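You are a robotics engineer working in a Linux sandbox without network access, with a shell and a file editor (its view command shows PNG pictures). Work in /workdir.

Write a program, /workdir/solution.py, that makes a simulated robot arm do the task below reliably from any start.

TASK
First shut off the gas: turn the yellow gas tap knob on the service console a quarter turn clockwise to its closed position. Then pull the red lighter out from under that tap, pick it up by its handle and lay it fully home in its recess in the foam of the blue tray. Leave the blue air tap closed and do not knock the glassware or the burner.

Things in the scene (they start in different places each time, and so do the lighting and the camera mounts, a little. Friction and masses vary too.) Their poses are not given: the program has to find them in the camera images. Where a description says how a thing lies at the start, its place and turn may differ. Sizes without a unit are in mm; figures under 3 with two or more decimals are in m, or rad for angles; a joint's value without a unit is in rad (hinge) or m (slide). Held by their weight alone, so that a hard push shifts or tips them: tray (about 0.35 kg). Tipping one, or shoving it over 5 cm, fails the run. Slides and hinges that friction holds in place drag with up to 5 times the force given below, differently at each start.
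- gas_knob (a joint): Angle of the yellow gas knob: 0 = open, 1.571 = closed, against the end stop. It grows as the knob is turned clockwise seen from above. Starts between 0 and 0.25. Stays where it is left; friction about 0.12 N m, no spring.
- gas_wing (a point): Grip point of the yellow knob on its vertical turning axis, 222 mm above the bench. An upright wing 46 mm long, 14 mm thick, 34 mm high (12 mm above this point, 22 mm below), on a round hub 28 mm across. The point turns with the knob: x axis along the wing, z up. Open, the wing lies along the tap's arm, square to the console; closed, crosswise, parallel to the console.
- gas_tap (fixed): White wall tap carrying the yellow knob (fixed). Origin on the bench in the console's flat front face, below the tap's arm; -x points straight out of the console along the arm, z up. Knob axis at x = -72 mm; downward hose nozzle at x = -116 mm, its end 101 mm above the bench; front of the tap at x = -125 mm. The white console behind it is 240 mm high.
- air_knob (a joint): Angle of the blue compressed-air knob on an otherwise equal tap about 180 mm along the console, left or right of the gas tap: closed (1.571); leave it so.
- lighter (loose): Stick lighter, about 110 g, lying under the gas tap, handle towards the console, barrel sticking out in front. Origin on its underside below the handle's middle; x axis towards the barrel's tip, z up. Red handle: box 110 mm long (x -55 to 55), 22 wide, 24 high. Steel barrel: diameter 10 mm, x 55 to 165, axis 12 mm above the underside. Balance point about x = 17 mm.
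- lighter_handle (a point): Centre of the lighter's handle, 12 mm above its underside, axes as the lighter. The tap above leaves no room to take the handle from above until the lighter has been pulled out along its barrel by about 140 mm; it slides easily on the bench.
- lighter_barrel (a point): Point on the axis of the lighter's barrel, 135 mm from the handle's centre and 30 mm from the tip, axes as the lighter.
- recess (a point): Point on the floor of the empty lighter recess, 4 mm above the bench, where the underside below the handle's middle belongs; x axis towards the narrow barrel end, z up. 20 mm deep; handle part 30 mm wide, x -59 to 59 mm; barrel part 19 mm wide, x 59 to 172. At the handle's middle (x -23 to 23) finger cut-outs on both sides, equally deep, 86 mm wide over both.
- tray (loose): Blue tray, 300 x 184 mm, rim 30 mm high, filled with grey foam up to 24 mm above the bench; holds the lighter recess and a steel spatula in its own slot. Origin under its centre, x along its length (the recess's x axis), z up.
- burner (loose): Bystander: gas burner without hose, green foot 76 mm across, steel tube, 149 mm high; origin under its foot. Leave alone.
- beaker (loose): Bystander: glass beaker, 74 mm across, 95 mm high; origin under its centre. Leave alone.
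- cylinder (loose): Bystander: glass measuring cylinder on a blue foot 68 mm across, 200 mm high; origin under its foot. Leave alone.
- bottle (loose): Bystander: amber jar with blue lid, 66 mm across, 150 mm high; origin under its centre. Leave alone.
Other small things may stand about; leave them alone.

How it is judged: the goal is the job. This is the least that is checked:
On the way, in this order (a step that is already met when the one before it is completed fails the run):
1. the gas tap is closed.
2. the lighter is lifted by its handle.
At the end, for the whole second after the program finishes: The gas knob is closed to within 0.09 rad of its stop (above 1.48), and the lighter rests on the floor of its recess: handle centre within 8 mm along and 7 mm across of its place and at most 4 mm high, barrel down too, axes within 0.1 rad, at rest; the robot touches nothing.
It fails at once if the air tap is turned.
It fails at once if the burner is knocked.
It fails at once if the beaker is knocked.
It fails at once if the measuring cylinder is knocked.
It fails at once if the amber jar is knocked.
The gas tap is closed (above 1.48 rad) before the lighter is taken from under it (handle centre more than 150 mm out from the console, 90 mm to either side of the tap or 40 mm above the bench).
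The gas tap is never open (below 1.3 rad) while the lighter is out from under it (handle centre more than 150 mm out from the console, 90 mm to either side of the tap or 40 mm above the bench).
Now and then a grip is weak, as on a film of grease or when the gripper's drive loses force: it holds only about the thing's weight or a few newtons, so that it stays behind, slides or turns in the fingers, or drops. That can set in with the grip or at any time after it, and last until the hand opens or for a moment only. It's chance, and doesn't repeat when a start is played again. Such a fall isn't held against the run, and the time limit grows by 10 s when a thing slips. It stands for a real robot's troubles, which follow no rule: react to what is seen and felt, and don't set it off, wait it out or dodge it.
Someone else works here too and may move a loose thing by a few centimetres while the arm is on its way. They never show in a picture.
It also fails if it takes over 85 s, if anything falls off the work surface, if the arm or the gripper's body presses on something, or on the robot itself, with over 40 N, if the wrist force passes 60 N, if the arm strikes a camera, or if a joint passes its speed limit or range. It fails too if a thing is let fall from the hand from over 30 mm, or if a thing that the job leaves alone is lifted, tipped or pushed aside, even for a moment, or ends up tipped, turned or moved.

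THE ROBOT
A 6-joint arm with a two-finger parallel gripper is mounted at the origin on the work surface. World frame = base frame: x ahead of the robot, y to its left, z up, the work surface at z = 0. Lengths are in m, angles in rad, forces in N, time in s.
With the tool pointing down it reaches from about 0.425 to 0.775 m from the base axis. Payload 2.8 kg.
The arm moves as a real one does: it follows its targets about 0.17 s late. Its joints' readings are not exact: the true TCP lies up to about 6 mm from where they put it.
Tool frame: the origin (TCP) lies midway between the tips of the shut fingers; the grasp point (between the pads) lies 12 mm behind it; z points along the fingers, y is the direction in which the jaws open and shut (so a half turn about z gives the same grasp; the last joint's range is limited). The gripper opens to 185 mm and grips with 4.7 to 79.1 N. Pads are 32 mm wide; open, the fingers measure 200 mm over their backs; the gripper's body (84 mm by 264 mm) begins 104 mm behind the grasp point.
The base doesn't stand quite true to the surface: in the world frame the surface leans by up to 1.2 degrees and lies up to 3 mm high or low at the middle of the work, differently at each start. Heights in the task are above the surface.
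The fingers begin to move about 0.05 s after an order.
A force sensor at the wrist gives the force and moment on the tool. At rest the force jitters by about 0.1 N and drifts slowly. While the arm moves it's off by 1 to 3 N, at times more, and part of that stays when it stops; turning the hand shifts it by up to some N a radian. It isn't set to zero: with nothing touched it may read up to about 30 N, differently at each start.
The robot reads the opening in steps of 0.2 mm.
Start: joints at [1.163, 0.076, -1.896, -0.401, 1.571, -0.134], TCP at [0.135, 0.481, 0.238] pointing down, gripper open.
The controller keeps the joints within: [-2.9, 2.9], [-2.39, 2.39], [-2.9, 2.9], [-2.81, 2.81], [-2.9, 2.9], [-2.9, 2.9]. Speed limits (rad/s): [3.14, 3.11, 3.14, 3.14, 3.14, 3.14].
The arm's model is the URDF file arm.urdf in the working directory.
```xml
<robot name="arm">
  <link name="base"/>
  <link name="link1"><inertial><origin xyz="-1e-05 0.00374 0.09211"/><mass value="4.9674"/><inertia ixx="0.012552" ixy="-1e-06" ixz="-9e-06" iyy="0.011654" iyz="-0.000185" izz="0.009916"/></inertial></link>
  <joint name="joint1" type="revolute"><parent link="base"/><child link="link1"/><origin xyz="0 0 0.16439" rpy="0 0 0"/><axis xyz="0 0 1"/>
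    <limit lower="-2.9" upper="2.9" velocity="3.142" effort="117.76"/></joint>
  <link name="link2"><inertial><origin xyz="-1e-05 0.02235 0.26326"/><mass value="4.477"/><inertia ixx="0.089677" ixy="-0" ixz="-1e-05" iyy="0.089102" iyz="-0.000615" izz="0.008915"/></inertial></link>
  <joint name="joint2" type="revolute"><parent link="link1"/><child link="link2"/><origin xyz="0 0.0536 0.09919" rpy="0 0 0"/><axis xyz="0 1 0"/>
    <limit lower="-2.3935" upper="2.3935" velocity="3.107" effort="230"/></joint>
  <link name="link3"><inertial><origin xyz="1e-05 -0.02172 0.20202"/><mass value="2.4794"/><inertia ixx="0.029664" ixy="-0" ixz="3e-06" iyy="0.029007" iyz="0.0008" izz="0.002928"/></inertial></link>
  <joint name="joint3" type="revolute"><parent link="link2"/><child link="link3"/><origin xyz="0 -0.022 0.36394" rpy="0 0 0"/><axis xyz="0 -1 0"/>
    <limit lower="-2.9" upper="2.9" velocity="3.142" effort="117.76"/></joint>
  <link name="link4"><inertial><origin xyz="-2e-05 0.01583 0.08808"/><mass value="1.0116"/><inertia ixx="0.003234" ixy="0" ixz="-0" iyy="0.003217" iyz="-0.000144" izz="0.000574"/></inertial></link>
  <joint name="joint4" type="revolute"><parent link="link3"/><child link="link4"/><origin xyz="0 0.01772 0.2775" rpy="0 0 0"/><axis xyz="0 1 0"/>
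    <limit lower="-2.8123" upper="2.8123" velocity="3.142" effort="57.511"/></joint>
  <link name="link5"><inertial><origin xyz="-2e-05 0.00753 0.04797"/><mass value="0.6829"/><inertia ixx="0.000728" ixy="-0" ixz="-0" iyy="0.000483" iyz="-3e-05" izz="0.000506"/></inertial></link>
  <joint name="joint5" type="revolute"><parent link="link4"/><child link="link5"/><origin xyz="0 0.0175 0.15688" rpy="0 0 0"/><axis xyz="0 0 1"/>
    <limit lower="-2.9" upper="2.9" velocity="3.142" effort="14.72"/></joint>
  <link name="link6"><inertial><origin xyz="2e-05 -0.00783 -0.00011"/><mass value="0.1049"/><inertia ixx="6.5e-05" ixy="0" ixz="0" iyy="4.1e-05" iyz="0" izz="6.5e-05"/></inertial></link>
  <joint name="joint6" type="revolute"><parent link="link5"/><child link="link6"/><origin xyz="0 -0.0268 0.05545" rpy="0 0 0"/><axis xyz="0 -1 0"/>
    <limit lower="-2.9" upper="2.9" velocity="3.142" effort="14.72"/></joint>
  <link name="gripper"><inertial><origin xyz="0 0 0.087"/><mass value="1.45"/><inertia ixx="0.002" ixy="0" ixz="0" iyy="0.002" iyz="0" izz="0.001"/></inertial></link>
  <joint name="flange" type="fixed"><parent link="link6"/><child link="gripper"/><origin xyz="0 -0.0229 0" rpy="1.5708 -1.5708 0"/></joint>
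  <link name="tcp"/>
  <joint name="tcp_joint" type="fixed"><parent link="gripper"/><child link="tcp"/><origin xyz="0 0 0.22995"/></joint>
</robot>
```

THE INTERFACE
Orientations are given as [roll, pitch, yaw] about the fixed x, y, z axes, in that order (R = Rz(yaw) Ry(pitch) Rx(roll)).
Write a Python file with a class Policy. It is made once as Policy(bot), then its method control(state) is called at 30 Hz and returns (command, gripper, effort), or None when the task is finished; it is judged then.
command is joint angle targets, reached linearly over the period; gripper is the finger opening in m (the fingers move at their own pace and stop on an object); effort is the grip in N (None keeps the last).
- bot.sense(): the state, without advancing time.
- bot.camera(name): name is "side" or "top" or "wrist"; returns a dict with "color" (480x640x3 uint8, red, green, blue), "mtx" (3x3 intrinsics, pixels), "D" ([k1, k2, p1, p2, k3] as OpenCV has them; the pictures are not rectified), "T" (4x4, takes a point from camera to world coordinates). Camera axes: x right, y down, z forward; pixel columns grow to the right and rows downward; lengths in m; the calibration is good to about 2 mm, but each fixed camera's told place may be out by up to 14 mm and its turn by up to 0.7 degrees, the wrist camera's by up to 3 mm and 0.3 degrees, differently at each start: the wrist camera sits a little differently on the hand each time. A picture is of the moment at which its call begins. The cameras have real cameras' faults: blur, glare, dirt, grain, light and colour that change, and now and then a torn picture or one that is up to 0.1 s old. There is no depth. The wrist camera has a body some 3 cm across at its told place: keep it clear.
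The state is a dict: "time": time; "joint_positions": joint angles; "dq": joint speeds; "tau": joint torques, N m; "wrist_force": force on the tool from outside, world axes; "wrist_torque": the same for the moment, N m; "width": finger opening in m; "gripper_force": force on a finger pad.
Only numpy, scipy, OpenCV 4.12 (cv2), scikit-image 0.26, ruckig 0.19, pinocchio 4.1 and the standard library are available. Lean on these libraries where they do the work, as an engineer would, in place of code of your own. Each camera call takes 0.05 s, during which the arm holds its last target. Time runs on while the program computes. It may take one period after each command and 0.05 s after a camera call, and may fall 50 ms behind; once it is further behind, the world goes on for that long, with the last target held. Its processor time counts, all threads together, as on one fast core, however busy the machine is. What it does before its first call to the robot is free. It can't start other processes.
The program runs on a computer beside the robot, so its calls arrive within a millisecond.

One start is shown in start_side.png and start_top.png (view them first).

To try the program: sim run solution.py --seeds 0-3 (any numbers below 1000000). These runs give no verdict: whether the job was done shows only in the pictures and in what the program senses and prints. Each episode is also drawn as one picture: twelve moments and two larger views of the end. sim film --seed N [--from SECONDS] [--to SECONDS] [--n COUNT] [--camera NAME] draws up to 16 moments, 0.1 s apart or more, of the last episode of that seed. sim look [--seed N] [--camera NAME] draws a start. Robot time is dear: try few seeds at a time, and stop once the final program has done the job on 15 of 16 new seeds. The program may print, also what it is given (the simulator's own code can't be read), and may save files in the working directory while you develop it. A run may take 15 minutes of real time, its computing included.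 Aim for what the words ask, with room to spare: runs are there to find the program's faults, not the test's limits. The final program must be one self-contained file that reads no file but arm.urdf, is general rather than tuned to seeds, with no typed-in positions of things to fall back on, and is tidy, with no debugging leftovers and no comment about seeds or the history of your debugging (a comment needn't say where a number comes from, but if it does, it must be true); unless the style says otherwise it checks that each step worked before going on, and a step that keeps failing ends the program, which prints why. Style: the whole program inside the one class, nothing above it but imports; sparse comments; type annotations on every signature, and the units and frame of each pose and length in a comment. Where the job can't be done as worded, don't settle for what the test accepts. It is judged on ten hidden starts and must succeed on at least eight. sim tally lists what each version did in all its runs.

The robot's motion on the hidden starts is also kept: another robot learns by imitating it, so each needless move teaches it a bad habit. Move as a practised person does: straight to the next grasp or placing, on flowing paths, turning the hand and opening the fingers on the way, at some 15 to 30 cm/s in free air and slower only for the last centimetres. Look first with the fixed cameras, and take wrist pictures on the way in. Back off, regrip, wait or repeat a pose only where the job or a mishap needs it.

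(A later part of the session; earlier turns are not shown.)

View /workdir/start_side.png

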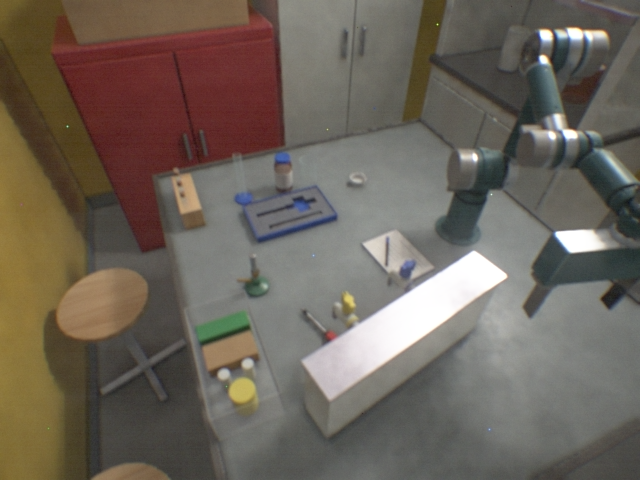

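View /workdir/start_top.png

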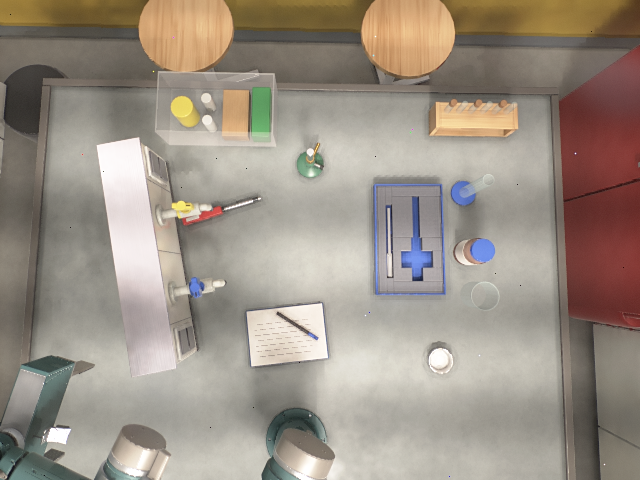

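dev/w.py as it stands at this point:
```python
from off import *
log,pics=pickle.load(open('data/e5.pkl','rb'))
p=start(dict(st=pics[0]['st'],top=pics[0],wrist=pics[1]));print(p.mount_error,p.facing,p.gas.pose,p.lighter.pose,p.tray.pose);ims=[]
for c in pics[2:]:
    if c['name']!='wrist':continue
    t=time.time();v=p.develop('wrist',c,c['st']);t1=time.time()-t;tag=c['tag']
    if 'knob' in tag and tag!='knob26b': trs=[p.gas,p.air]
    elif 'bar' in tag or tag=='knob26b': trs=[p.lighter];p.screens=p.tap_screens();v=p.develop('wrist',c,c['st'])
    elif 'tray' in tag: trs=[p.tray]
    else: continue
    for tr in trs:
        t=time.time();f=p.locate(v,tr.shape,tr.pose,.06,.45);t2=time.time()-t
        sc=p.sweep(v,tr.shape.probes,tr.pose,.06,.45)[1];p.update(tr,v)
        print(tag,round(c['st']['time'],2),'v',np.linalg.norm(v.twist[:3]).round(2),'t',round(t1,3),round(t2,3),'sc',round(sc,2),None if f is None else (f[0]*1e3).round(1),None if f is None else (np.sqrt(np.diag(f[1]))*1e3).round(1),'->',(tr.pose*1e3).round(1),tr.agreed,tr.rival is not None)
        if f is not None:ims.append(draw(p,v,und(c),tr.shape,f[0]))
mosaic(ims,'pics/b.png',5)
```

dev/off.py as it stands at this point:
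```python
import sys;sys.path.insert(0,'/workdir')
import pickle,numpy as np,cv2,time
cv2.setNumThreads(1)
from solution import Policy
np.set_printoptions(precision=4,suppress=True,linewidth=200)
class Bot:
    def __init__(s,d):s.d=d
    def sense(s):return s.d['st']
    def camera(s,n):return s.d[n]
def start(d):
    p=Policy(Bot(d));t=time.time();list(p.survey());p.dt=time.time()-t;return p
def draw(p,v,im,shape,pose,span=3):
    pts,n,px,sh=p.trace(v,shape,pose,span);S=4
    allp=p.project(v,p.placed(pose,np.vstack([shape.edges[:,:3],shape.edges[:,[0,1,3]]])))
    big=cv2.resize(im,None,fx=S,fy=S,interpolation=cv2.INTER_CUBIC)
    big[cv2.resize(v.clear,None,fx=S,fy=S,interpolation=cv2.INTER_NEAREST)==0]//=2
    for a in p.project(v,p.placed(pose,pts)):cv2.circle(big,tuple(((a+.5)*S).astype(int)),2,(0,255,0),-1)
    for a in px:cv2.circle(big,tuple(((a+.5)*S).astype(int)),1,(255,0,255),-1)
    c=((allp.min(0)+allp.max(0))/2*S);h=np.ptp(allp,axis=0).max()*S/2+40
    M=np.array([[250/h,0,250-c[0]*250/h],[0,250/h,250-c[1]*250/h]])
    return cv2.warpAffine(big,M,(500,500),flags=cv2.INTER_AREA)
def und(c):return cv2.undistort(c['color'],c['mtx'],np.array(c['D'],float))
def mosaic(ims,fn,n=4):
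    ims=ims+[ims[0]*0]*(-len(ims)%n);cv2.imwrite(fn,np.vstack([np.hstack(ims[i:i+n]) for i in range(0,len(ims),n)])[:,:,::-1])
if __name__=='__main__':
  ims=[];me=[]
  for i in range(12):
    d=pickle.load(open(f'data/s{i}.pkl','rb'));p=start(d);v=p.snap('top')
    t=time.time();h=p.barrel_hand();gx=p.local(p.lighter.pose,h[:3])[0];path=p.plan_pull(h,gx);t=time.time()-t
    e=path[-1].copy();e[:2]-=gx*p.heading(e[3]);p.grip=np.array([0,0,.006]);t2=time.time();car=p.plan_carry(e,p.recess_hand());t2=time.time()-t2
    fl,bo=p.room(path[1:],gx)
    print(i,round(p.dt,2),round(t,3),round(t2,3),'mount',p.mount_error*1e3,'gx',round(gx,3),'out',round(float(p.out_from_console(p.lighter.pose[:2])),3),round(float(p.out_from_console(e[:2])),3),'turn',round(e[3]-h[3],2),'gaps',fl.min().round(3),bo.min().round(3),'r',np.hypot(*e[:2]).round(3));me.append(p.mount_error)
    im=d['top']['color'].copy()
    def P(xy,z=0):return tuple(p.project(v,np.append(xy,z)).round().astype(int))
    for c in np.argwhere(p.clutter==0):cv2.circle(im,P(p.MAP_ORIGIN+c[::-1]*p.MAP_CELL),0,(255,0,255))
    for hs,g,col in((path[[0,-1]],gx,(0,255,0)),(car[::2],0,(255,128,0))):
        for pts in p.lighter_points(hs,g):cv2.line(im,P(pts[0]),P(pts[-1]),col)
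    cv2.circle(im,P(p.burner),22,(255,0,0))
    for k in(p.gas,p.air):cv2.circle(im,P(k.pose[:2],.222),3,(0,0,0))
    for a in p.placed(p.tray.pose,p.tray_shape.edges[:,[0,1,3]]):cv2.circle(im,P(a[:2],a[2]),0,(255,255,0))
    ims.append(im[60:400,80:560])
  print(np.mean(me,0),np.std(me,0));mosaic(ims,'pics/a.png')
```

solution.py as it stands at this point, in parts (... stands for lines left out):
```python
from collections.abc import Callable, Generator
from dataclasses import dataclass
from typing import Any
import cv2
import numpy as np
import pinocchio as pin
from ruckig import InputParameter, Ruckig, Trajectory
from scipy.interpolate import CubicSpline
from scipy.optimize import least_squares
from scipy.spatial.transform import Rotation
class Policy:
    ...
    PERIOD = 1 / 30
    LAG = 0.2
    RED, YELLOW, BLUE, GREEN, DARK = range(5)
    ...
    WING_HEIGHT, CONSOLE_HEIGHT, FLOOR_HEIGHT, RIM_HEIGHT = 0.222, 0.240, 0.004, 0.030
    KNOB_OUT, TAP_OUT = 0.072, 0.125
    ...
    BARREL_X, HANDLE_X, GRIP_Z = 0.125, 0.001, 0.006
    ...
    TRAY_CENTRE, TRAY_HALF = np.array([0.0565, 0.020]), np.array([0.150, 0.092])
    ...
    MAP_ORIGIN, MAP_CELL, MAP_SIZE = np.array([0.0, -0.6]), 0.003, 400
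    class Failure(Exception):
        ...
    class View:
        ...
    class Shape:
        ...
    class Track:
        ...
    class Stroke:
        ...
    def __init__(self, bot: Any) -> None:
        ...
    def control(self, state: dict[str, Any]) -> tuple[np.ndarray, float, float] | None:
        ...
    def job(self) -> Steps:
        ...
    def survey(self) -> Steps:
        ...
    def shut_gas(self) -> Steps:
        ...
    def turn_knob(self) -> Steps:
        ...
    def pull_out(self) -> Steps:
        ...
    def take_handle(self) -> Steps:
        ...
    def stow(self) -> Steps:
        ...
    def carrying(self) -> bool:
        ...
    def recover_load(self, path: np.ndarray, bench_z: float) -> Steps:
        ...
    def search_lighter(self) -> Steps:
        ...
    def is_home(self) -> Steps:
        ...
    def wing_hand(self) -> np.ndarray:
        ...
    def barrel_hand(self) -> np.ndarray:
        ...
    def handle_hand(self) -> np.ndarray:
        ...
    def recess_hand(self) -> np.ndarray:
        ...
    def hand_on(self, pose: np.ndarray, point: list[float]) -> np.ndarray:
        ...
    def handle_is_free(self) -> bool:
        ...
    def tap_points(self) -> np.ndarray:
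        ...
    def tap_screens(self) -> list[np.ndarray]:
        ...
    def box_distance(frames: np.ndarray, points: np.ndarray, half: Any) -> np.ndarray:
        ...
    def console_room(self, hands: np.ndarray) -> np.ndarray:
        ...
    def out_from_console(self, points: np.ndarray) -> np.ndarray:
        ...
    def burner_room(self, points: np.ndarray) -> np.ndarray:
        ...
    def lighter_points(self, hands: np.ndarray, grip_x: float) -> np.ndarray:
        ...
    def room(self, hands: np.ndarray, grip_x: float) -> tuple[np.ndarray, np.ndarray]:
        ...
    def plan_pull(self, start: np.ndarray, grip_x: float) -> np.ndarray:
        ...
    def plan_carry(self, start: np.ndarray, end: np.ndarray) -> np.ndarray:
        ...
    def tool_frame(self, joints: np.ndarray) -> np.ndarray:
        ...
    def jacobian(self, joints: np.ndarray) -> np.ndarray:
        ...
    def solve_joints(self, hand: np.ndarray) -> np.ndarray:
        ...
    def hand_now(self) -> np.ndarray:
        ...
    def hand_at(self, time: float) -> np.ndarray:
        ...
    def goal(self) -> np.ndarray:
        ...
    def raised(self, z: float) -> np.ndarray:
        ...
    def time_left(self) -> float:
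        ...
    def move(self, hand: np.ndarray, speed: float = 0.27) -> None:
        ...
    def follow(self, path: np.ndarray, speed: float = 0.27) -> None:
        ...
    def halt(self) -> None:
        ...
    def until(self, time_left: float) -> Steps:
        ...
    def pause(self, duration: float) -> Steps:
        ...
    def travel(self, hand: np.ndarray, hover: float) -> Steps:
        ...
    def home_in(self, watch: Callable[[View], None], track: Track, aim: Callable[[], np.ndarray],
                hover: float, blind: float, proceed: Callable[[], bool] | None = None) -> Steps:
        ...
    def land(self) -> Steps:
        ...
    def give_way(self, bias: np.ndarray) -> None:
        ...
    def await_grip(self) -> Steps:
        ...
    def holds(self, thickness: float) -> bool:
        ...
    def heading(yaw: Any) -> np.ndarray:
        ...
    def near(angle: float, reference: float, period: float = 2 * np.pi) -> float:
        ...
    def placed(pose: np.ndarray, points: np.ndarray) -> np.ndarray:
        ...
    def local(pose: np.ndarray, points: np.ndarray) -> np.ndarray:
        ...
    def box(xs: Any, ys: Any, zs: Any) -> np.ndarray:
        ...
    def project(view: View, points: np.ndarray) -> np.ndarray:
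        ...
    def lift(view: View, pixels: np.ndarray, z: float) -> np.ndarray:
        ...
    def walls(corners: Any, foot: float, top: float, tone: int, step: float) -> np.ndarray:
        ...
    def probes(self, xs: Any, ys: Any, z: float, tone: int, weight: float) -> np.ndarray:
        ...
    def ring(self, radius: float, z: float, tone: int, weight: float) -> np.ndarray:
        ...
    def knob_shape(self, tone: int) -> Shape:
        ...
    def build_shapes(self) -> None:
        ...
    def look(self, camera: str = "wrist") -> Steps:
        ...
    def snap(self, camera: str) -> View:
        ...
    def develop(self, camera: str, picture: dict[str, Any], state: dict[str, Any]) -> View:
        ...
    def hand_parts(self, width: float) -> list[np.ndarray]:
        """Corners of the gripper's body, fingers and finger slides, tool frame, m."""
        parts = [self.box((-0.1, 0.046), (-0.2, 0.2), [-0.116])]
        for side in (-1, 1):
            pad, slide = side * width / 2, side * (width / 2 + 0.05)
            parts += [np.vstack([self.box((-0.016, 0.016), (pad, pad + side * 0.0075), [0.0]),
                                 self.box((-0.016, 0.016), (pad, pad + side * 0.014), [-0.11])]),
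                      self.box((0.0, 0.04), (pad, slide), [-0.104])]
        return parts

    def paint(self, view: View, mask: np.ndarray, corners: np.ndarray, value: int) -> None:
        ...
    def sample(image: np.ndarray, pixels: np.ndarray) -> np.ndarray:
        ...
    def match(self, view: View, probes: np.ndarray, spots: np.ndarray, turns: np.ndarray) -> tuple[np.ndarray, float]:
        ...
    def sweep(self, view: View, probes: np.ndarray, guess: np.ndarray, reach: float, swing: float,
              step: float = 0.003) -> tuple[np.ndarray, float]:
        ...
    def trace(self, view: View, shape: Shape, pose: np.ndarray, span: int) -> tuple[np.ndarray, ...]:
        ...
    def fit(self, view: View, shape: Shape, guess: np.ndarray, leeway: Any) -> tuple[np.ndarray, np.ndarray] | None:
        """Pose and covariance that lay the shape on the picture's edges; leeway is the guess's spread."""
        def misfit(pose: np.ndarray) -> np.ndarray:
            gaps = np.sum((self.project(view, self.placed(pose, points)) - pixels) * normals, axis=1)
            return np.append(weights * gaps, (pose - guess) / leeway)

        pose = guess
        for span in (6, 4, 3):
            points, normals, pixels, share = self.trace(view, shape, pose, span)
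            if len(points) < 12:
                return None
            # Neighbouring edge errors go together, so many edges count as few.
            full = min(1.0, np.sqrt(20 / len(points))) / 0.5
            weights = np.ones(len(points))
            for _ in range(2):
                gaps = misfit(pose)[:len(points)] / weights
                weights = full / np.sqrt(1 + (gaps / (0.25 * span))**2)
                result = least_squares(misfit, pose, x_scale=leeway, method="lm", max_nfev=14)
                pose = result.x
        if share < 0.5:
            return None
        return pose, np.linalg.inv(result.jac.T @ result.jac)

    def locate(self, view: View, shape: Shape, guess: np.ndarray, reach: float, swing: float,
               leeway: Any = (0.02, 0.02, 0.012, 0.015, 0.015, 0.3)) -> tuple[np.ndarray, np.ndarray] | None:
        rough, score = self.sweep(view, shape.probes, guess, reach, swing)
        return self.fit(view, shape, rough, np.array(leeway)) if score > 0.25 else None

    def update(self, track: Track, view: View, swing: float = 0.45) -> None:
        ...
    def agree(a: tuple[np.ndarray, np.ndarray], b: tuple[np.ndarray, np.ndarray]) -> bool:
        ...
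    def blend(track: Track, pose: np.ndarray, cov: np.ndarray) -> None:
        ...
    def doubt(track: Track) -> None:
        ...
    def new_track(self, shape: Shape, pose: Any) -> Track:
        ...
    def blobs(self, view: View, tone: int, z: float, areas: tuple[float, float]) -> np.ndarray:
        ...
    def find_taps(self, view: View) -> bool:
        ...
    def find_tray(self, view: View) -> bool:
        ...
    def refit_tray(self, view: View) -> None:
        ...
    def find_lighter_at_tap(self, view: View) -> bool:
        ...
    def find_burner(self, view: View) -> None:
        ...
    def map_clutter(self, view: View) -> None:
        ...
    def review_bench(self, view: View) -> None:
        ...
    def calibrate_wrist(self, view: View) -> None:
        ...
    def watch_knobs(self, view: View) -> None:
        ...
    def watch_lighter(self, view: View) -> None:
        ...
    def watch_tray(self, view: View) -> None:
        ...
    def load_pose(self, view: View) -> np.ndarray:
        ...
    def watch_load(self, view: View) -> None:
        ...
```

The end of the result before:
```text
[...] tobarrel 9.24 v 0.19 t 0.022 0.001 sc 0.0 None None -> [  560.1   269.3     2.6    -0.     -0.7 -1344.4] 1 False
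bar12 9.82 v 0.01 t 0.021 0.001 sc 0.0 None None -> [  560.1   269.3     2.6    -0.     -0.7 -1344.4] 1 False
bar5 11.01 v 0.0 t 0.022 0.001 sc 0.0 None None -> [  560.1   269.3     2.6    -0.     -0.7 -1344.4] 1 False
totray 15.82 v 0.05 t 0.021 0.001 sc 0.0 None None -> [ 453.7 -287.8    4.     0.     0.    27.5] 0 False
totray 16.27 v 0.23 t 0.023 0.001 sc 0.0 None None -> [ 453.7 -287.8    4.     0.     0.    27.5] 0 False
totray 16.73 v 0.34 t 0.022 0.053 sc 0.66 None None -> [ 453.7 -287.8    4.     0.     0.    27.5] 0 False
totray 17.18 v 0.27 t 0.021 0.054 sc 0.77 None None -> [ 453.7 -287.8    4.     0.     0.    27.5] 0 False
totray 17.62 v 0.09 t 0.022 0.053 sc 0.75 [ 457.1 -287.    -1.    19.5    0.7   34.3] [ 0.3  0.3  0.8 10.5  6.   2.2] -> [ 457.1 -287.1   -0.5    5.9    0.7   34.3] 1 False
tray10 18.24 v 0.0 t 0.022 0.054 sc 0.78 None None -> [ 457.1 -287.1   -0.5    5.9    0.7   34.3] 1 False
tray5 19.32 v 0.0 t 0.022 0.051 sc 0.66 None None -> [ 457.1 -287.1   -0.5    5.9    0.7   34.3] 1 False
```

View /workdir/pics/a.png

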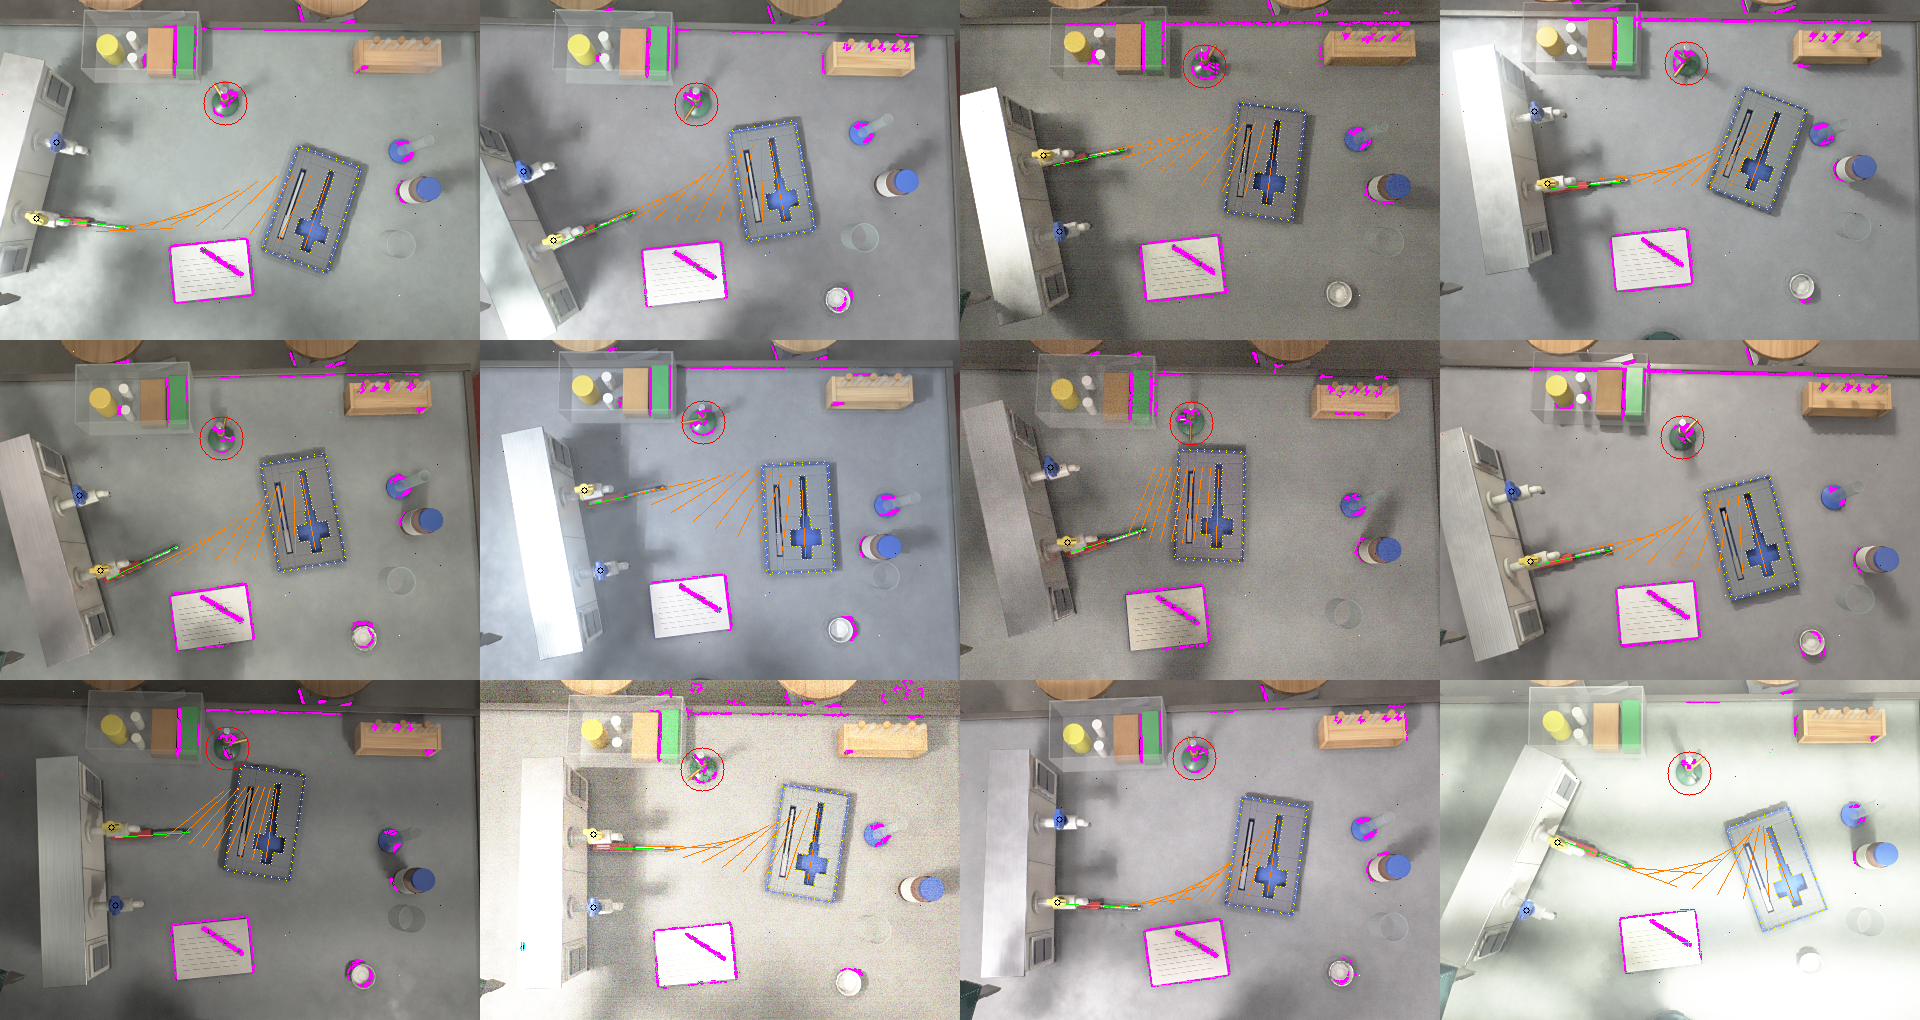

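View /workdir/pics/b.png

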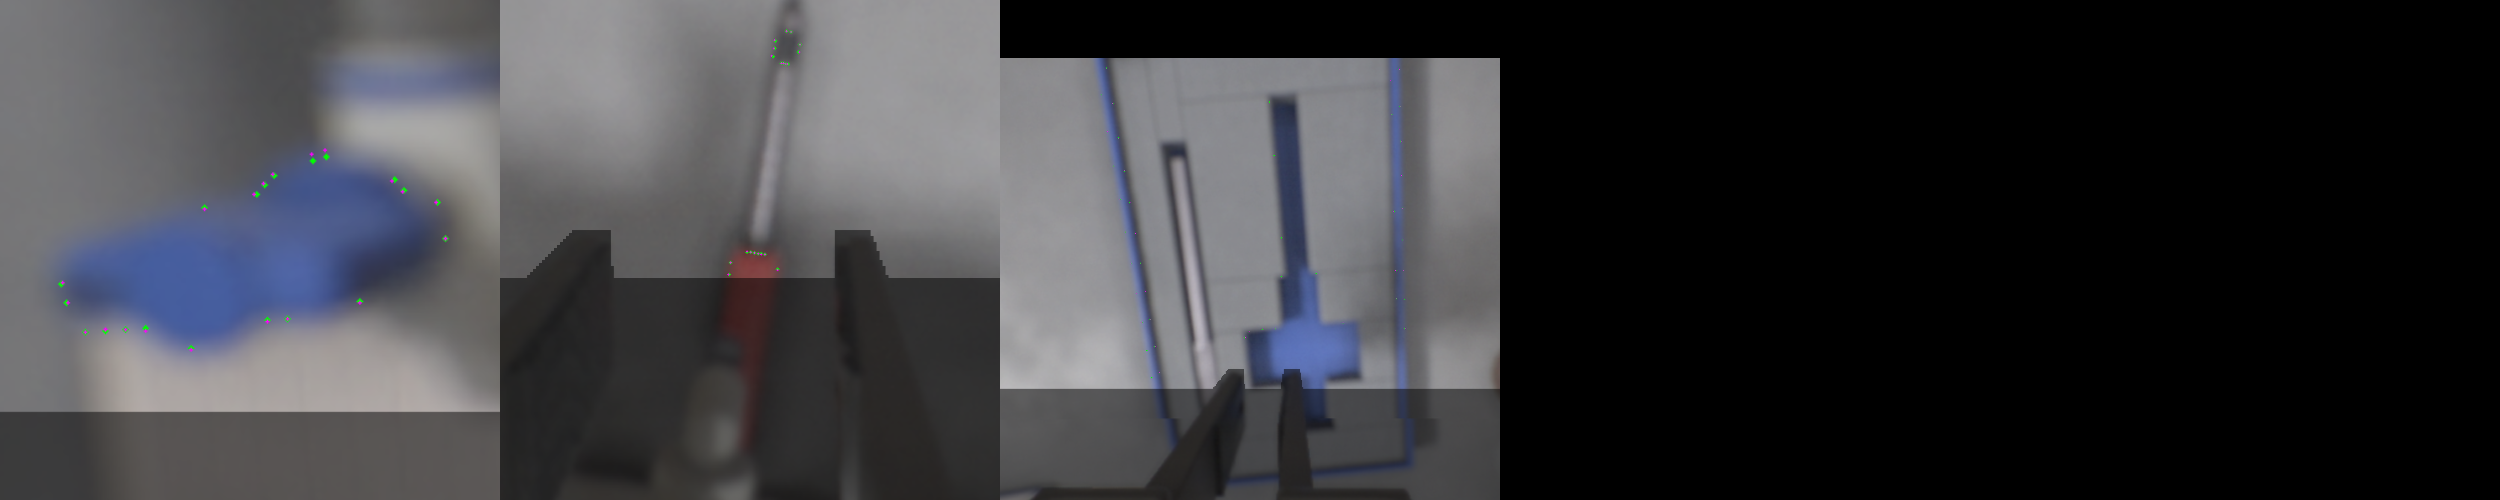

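```bash
cd /workdir; cat > dev/ed.py <<'E'
s=open('/workdir/solution.py').read()
def rep(a,b):
    global s
    assert s.count(a)==1,(s.count(a),a)
    s=s.replace(a,b)
def between(a,b,new):
    global s
    i=s.index(a);j=s.index(b,i);s=s[:i]+new+s[j:]
def save():open('/workdir/solution.py','w').write(s)
E
cat > /tmp/p.py <<'E'
import sys;sys.path.insert(0,'dev')
from ed import *
rep("(-0.1, 0.046)","(-0.1, 0.016)");rep("self.box((0.0, 0.04), (pad, slide), [-0.104])","self.box((0.0, 0.025), (pad, slide), [-0.116])")
between("        def misfit(","    def locate(",'''        def misfit(pose: np.ndarray) -> np.ndarray:
            gaps = np.sum((self.project(view, self.placed(pose, points)) - pixels) * normals, axis=1)
            return np.append(weights * gaps, (pose - guess) / leeway)

        def slopes(pose: np.ndarray) -> np.ndarray:
            world = self.placed(pose, points)
            planes = np.column_stack([normals, -np.sum(normals * self.project(view, world), axis=1)]) @ view.lens[:, :3]
            push = planes * (weights / (world @ view.lens[2, :3] + view.lens[2, 3]))[:, None]
            twist = np.cross(world - pose[:3], push) @ pin.rpy.computeRpyJacobian(pose[3:], pin.WORLD)
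            return np.vstack([np.hstack([push, twist]), np.diag(1 / leeway)])

        pose = guess
        for span in (6, 4, 3, 3):
            points, normals, pixels, share = self.trace(view, shape, pose, span)
            if len(points) < 12:
                return None
            weights = np.ones(len(points))
            # Neighbouring edge errors go together, so many edges count as few.
            weights = 2 * min(1.0, np.sqrt(20 / len(points))) / np.hypot(1, misfit(pose)[:-6] / (0.3 * span))
            result = least_squares(misfit, pose, slopes, x_scale=leeway, method="lm", max_nfev=3)
            pose = result.x
        if share < 0.5:
            return None
        return pose, np.linalg.inv(result.jac.T @ result.jac)

''')
save()
E
python /tmp/p.py; sed -i 's/cv2.circle(big,tuple(((a+.5)\*S).astype(int)),2,/cv2.circle(big,tuple(((a+.5)*S).astype(int)),int(1+np.ptp(allp,axis=0).max()\/70),/; s/cv2.circle(big,tuple(((a+.5)\*S).astype(int)),1,/cv2.circle(big,tuple(((a+.5)*S).astype(int)),int(1+np.ptp(allp,axis=0).max()\/120),/' dev/off.py; python dev/w.py
```

View /workdir/pics/b.png

```text
[-0.0029 -0.0008 -0.0013] -1.3640246511212455 [0.5676 0.2624 0.222  0.     0.     1.6576] [ 0.5646  0.2624  0.      0.      0.     -1.364 ] [ 0.4537 -0.2877  0.004   0.      0.      0.0278]
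toknob 1.21 v 0.09 t 0.03 0.001 sc 0.0 None None -> [ 567.6  262.4  222.     0.     0.  1657.6] 0 False
toknob 1.21 v 0.09 t 0.03 0.001 sc 0.0 None None -> [379.  222.9 222.    0.    0.  206.8] 0 False
toknob 1.66 v 0.36 t 0.023 0.006 sc 0.62 None None -> [ 567.6  262.4  222.     0.     0.  1657.6] 0 False
toknob 1.66 v 0.36 t 0.023 0.001 sc 0.0 None None -> [379.  222.9 222.    0.    0.  206.8] 0 False
toknob 2.11 v 0.44 t 0.023 0.011 sc 0.79 None None -> [ 567.6  262.4  222.     0.     0.  1657.6] 0 False
toknob 2.11 v 0.44 t 0.023 0.006 sc 0.61 None None -> [379.  222.9 222.    0.    0.  206.8] 0 False
toknob 2.56 v 0.2 t 0.024 0.006 sc 0.83 None None -> [ 567.6  262.4  222.     0.     0.  1657.6] 0 False
toknob 2.56 v 0.2 t 0.024 0.023 sc 0.82 [361.7 215.9 202.6   0.3  13.2 244. ] [ 1.4  1.1  2.3  9.8 12.2 12.8] -> [364.3 217.7 207.4  -3.6   5.3 246.7] 1 False
knob30 3.31 v 0.0 t 0.027 0.02 sc 0.95 None None -> [ 567.6  262.4  222.     0.     0.  1657.6] 0 False
knob30 3.31 v 0.0 t 0.027 0.02 sc 0.86 [357.3 215.3 197.8  16.1  16.5 247.3] [ 1.4  0.9  2.   8.8 12.6 12.7] -> [360.3 217.1 203.1   2.2   7.5 246.1] 2 False
knob26 4.53 v 0.0 t 0.026 0.016 sc 0.92 None None -> [ 567.6  262.4  222.     0.     0.  1657.6] 0 False
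knob26 4.53 v 0.0 t 0.026 0.011 sc 0.82 None None -> [360.3 217.1 203.1   2.2   7.5 246.1] 2 False
knob26b 6.31 v 0.0 t 0.028 0.021 sc 0.82 None None -> [  564.6   262.4     0.      0.      0.  -1364. ] 0 False
tobarrel 6.79 v 0.05 t 0.022 0.021 sc 0.82 None None -> [  564.6   262.4     0.      0.      0.  -1364. ] 0 False
tobarrel 7.24 v 0.16 t 0.025 0.019 sc 0.43 None None -> [  564.6   262.4     0.      0.      0.  -1364. ] 0 False
tobarrel 7.69 v 0.09 t 0.021 0.02 sc 0.72 [  560.    269.3     3.3    -0.1    -1.5 -1344. ] [ 0.5  0.7  2.1 15.  14.9  4. ] -> [  560.1   269.4     2.5    -0.     -0.5 -1344.7] 1 False
bar26 8.31 v 0.0 t 0.022 0.021 sc 0.87 [  561.    269.6     2.2    -2.     -2.7 -1348.6] [ 0.4  0.8  2.4 13.1 14.9  4. ] -> [  560.8   269.4     2.4    -0.3    -0.9 -1348.6] 2 False
tobarrel 8.79 v 0.13 t 0.022 0.019 sc 0.83 [  561.2   270.     -0.5     1.1    -3.  -1350.5] [ 0.4  0.9  2.3 13.2 14.9  3.8] -> [  561.    269.5     1.9     0.1    -1.3 -1349.5] 3 False
tobarrel 9.24 v 0.19 t 0.022 0.021 sc 0.93 [  561.3   268.6     3.7    -6.1    -2.8 -1348. ] [ 0.3  0.8  1.5 12.1 14.8  2.7] -> [  561.1   269.3     2.2    -1.     -1.4 -1349. ] 4 False
bar12 9.82 v 0.01 t 0.02 0.022 sc 0.97 [  561.7   269.2     3.6    11.7    -0.5 -1350.1] [ 0.3  0.9  1.4 11.6 14.7  2.5] -> [  561.2   269.2     2.8     0.7    -1.3 -1349.4] 5 False
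bar5 11.01 v 0.0 t 0.023 0.005 sc 0.26 None None -> [  561.2   269.2     2.8     0.7    -1.3 -1349.4] 5 False
totray 15.82 v 0.05 t 0.016 0.001 sc 0.0 None None -> [ 453.7 -287.7    4.     0.     0.    27.8] 0 False
totray 16.27 v 0.23 t 0.019 0.001 sc 0.0 None None -> [ 453.7 -287.7    4.     0.     0.    27.8] 0 False
totray 16.73 v 0.34 t 0.023 0.036 sc 0.68 [ 456.4 -284.6    0.3    9.3    9.    33.6] [0.4 0.3 0.6 4.9 5.7 2. ] -> [ 456.4 -284.6    0.5    4.4    4.1   33.9] 1 False
totray 17.18 v 0.27 t 0.022 0.026 sc 0.91 None None -> [ 456.4 -284.6    0.5    4.4    4.1   33.9] 1 False
totray 17.62 v 0.09 t 0.017 0.024 sc 0.85 None None -> [ 456.4 -284.6    0.5    4.4    4.1   33.9] 1 False
tray10 18.24 v 0.0 t 0.017 0.023 sc 0.8 [ 457.4 -287.1   -0.9   16.6    2.    34.7] [0.4 0.2 0.6 9.2 4.4 1.6] -> [ 457.3 -287.1   -0.1    6.4    3.9   37.3] 2 False
tray5 19.32 v 0.0 t 0.021 0.027 sc 0.71 None None -> [ 457.3 -287.1   -0.1    6.4    3.9   37.3] 2 False
```

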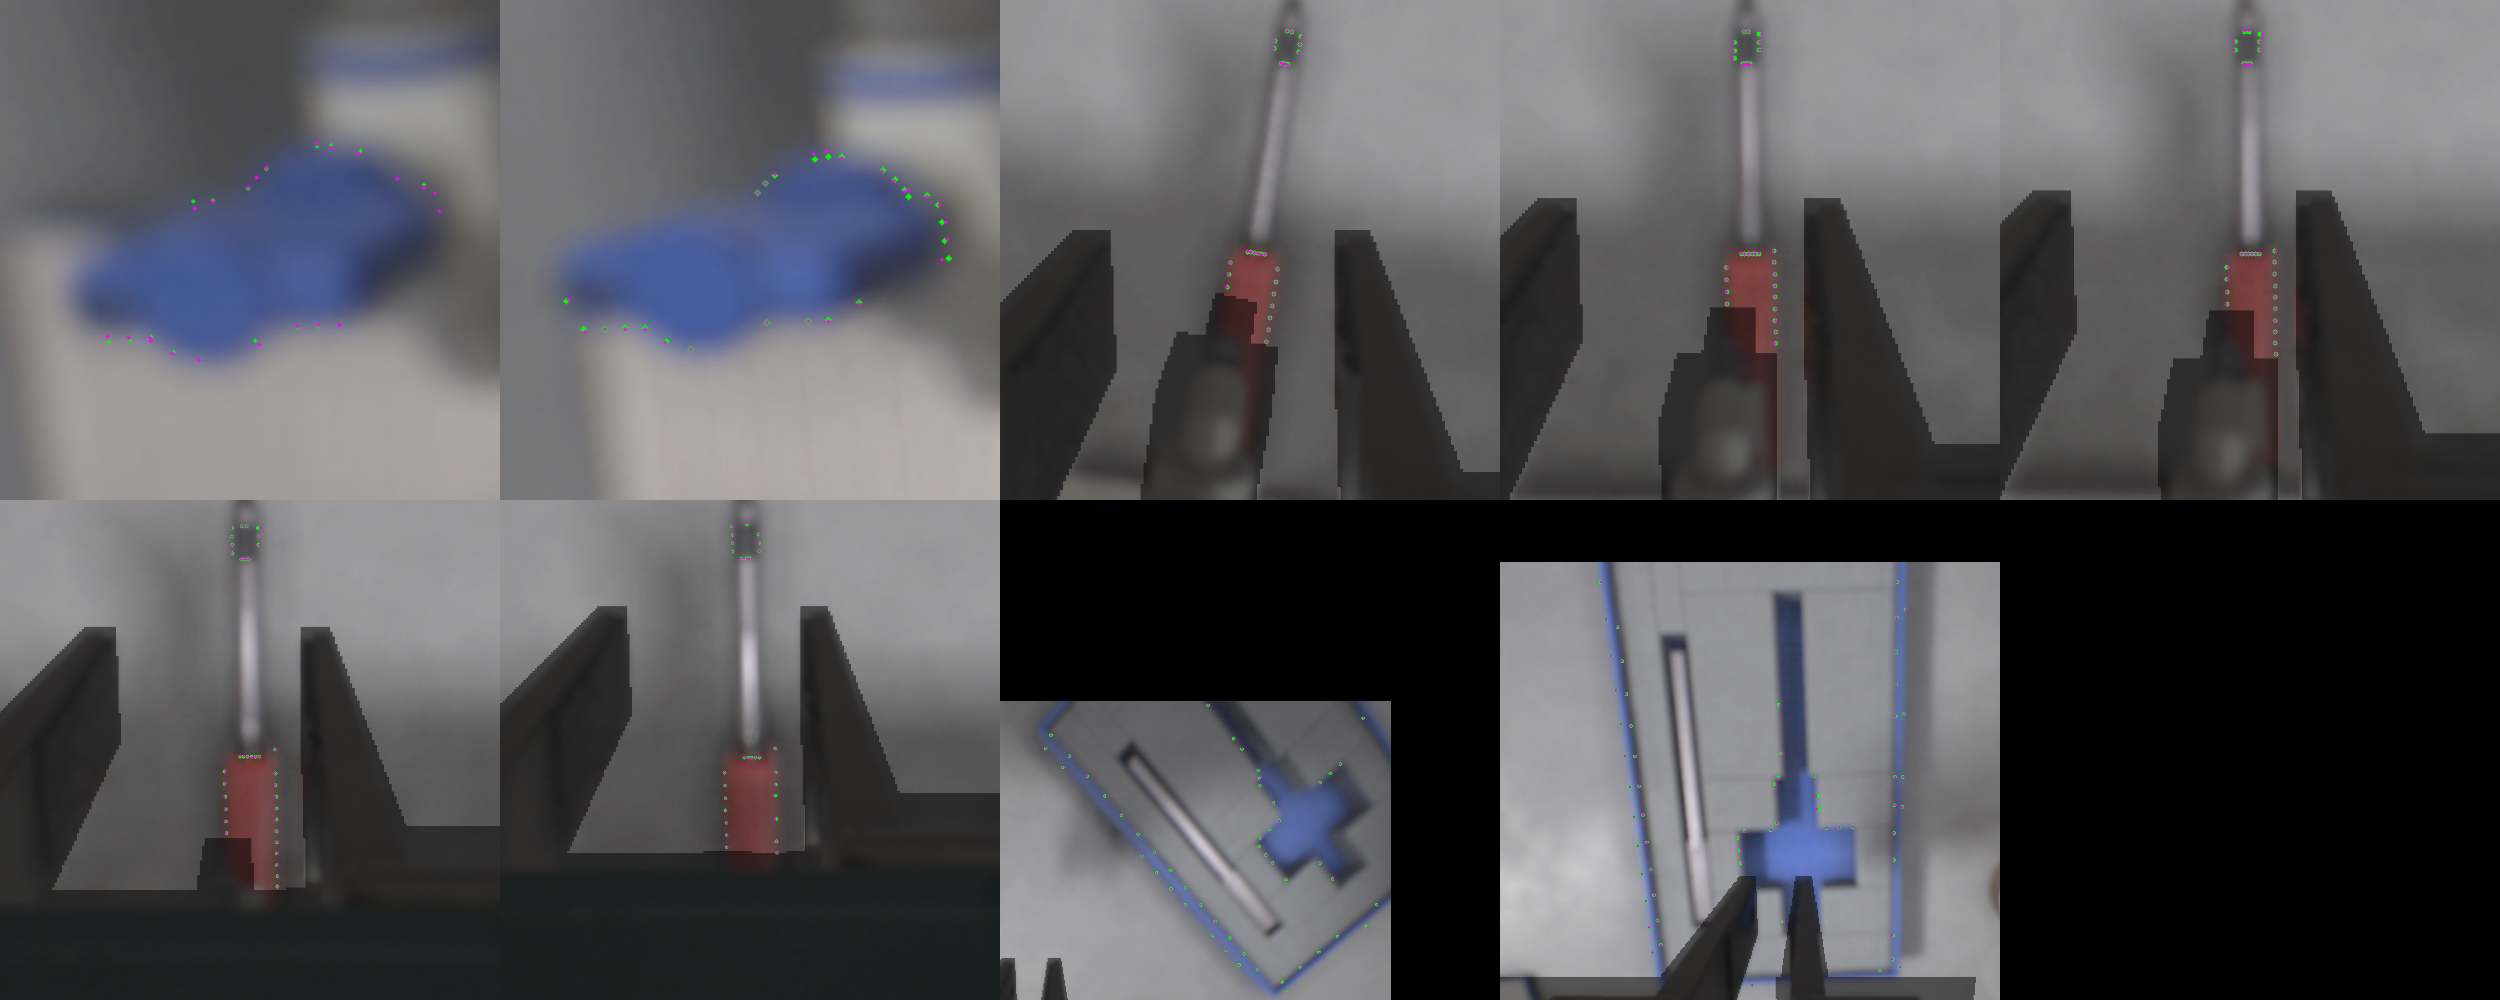

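```bash
cd /workdir; cat > dev/w2.py <<'E'
from off import *
log,pics=pickle.load(open('data/e5.pkl','rb'));P={c['tag']:c for c in pics}
p=start(dict(st=pics[0]['st'],top=pics[0],wrist=pics[1]))
def rect(c,v,pose,z,x0,x1,y0,y1,res,img=None):
    T=np.eye(4);T[:3,3]=pose[:3];T[:3,:3]=__import__('pinocchio').rpy.rpyToMatrix(*pose[3:])
    A=np.array([[res,0,x0],[0,res,y0],[0,0,z],[0,0,1]])
    return cv2.warpPerspective(und(c) if img is None else img,v.lens@T@A,(int((x1-x0)/res),int((y1-y0)/res)),flags=cv2.INTER_CUBIC|cv2.WARP_INVERSE_MAP)
c=P['tray10'];v=p.develop('wrist',c,c['st']);pose=np.array([.4574,-.2871,-.0009,0,0,.0347])
im=rect(c,v,pose,.02,-.11,.22,-.09,.13,.00025)
for e in p.tray_shape.edges:cv2.circle(im,(int((e[0]+.11)/.00025),int((e[1]+.09)/.00025)),2,(255,255,0),-1)
cv2.imwrite('pics/a.png',im[:,:,::-1])
ims=[]
for tag in('knob30','knob26','knob26b'):
    c=P[tag];v=p.develop('wrist',c,c['st']);pose,sc=p.sweep(v,p.gas.shape.probes,p.gas.pose,.06,.45);print(pose,sc)
    v.clear[:]=1
    for sp in(6,):
        r=p.trace(v,p.gas.shape,pose,sp);print(len(r[0]),r[3])
    ims.append(draw(p,v,und(c),p.gas.shape,pose,6))
    ims.append(draw(p,v,cv2.cvtColor(np.clip(v.tones[1]*300+40,0,255).astype(np.uint8),cv2.COLOR_GRAY2RGB),p.gas.shape,pose,6))
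mosaic(ims,'pics/b.png',3)
E
python dev/w2.py
```

View /workdir/pics/a.png

View /workdir/pics/b.png

```text
[ 0.5676  0.2684  0.222   0.     -0.      1.7076] 0.9460812211036682
23 0.425
[ 0.5676  0.2684  0.222   0.     -0.      1.7576] 0.9237204790115356
18 0.2564102564102564
[ 0.5646  0.2684  0.222   0.     -0.      1.8076] 0.8723523616790771
25 0.25
```

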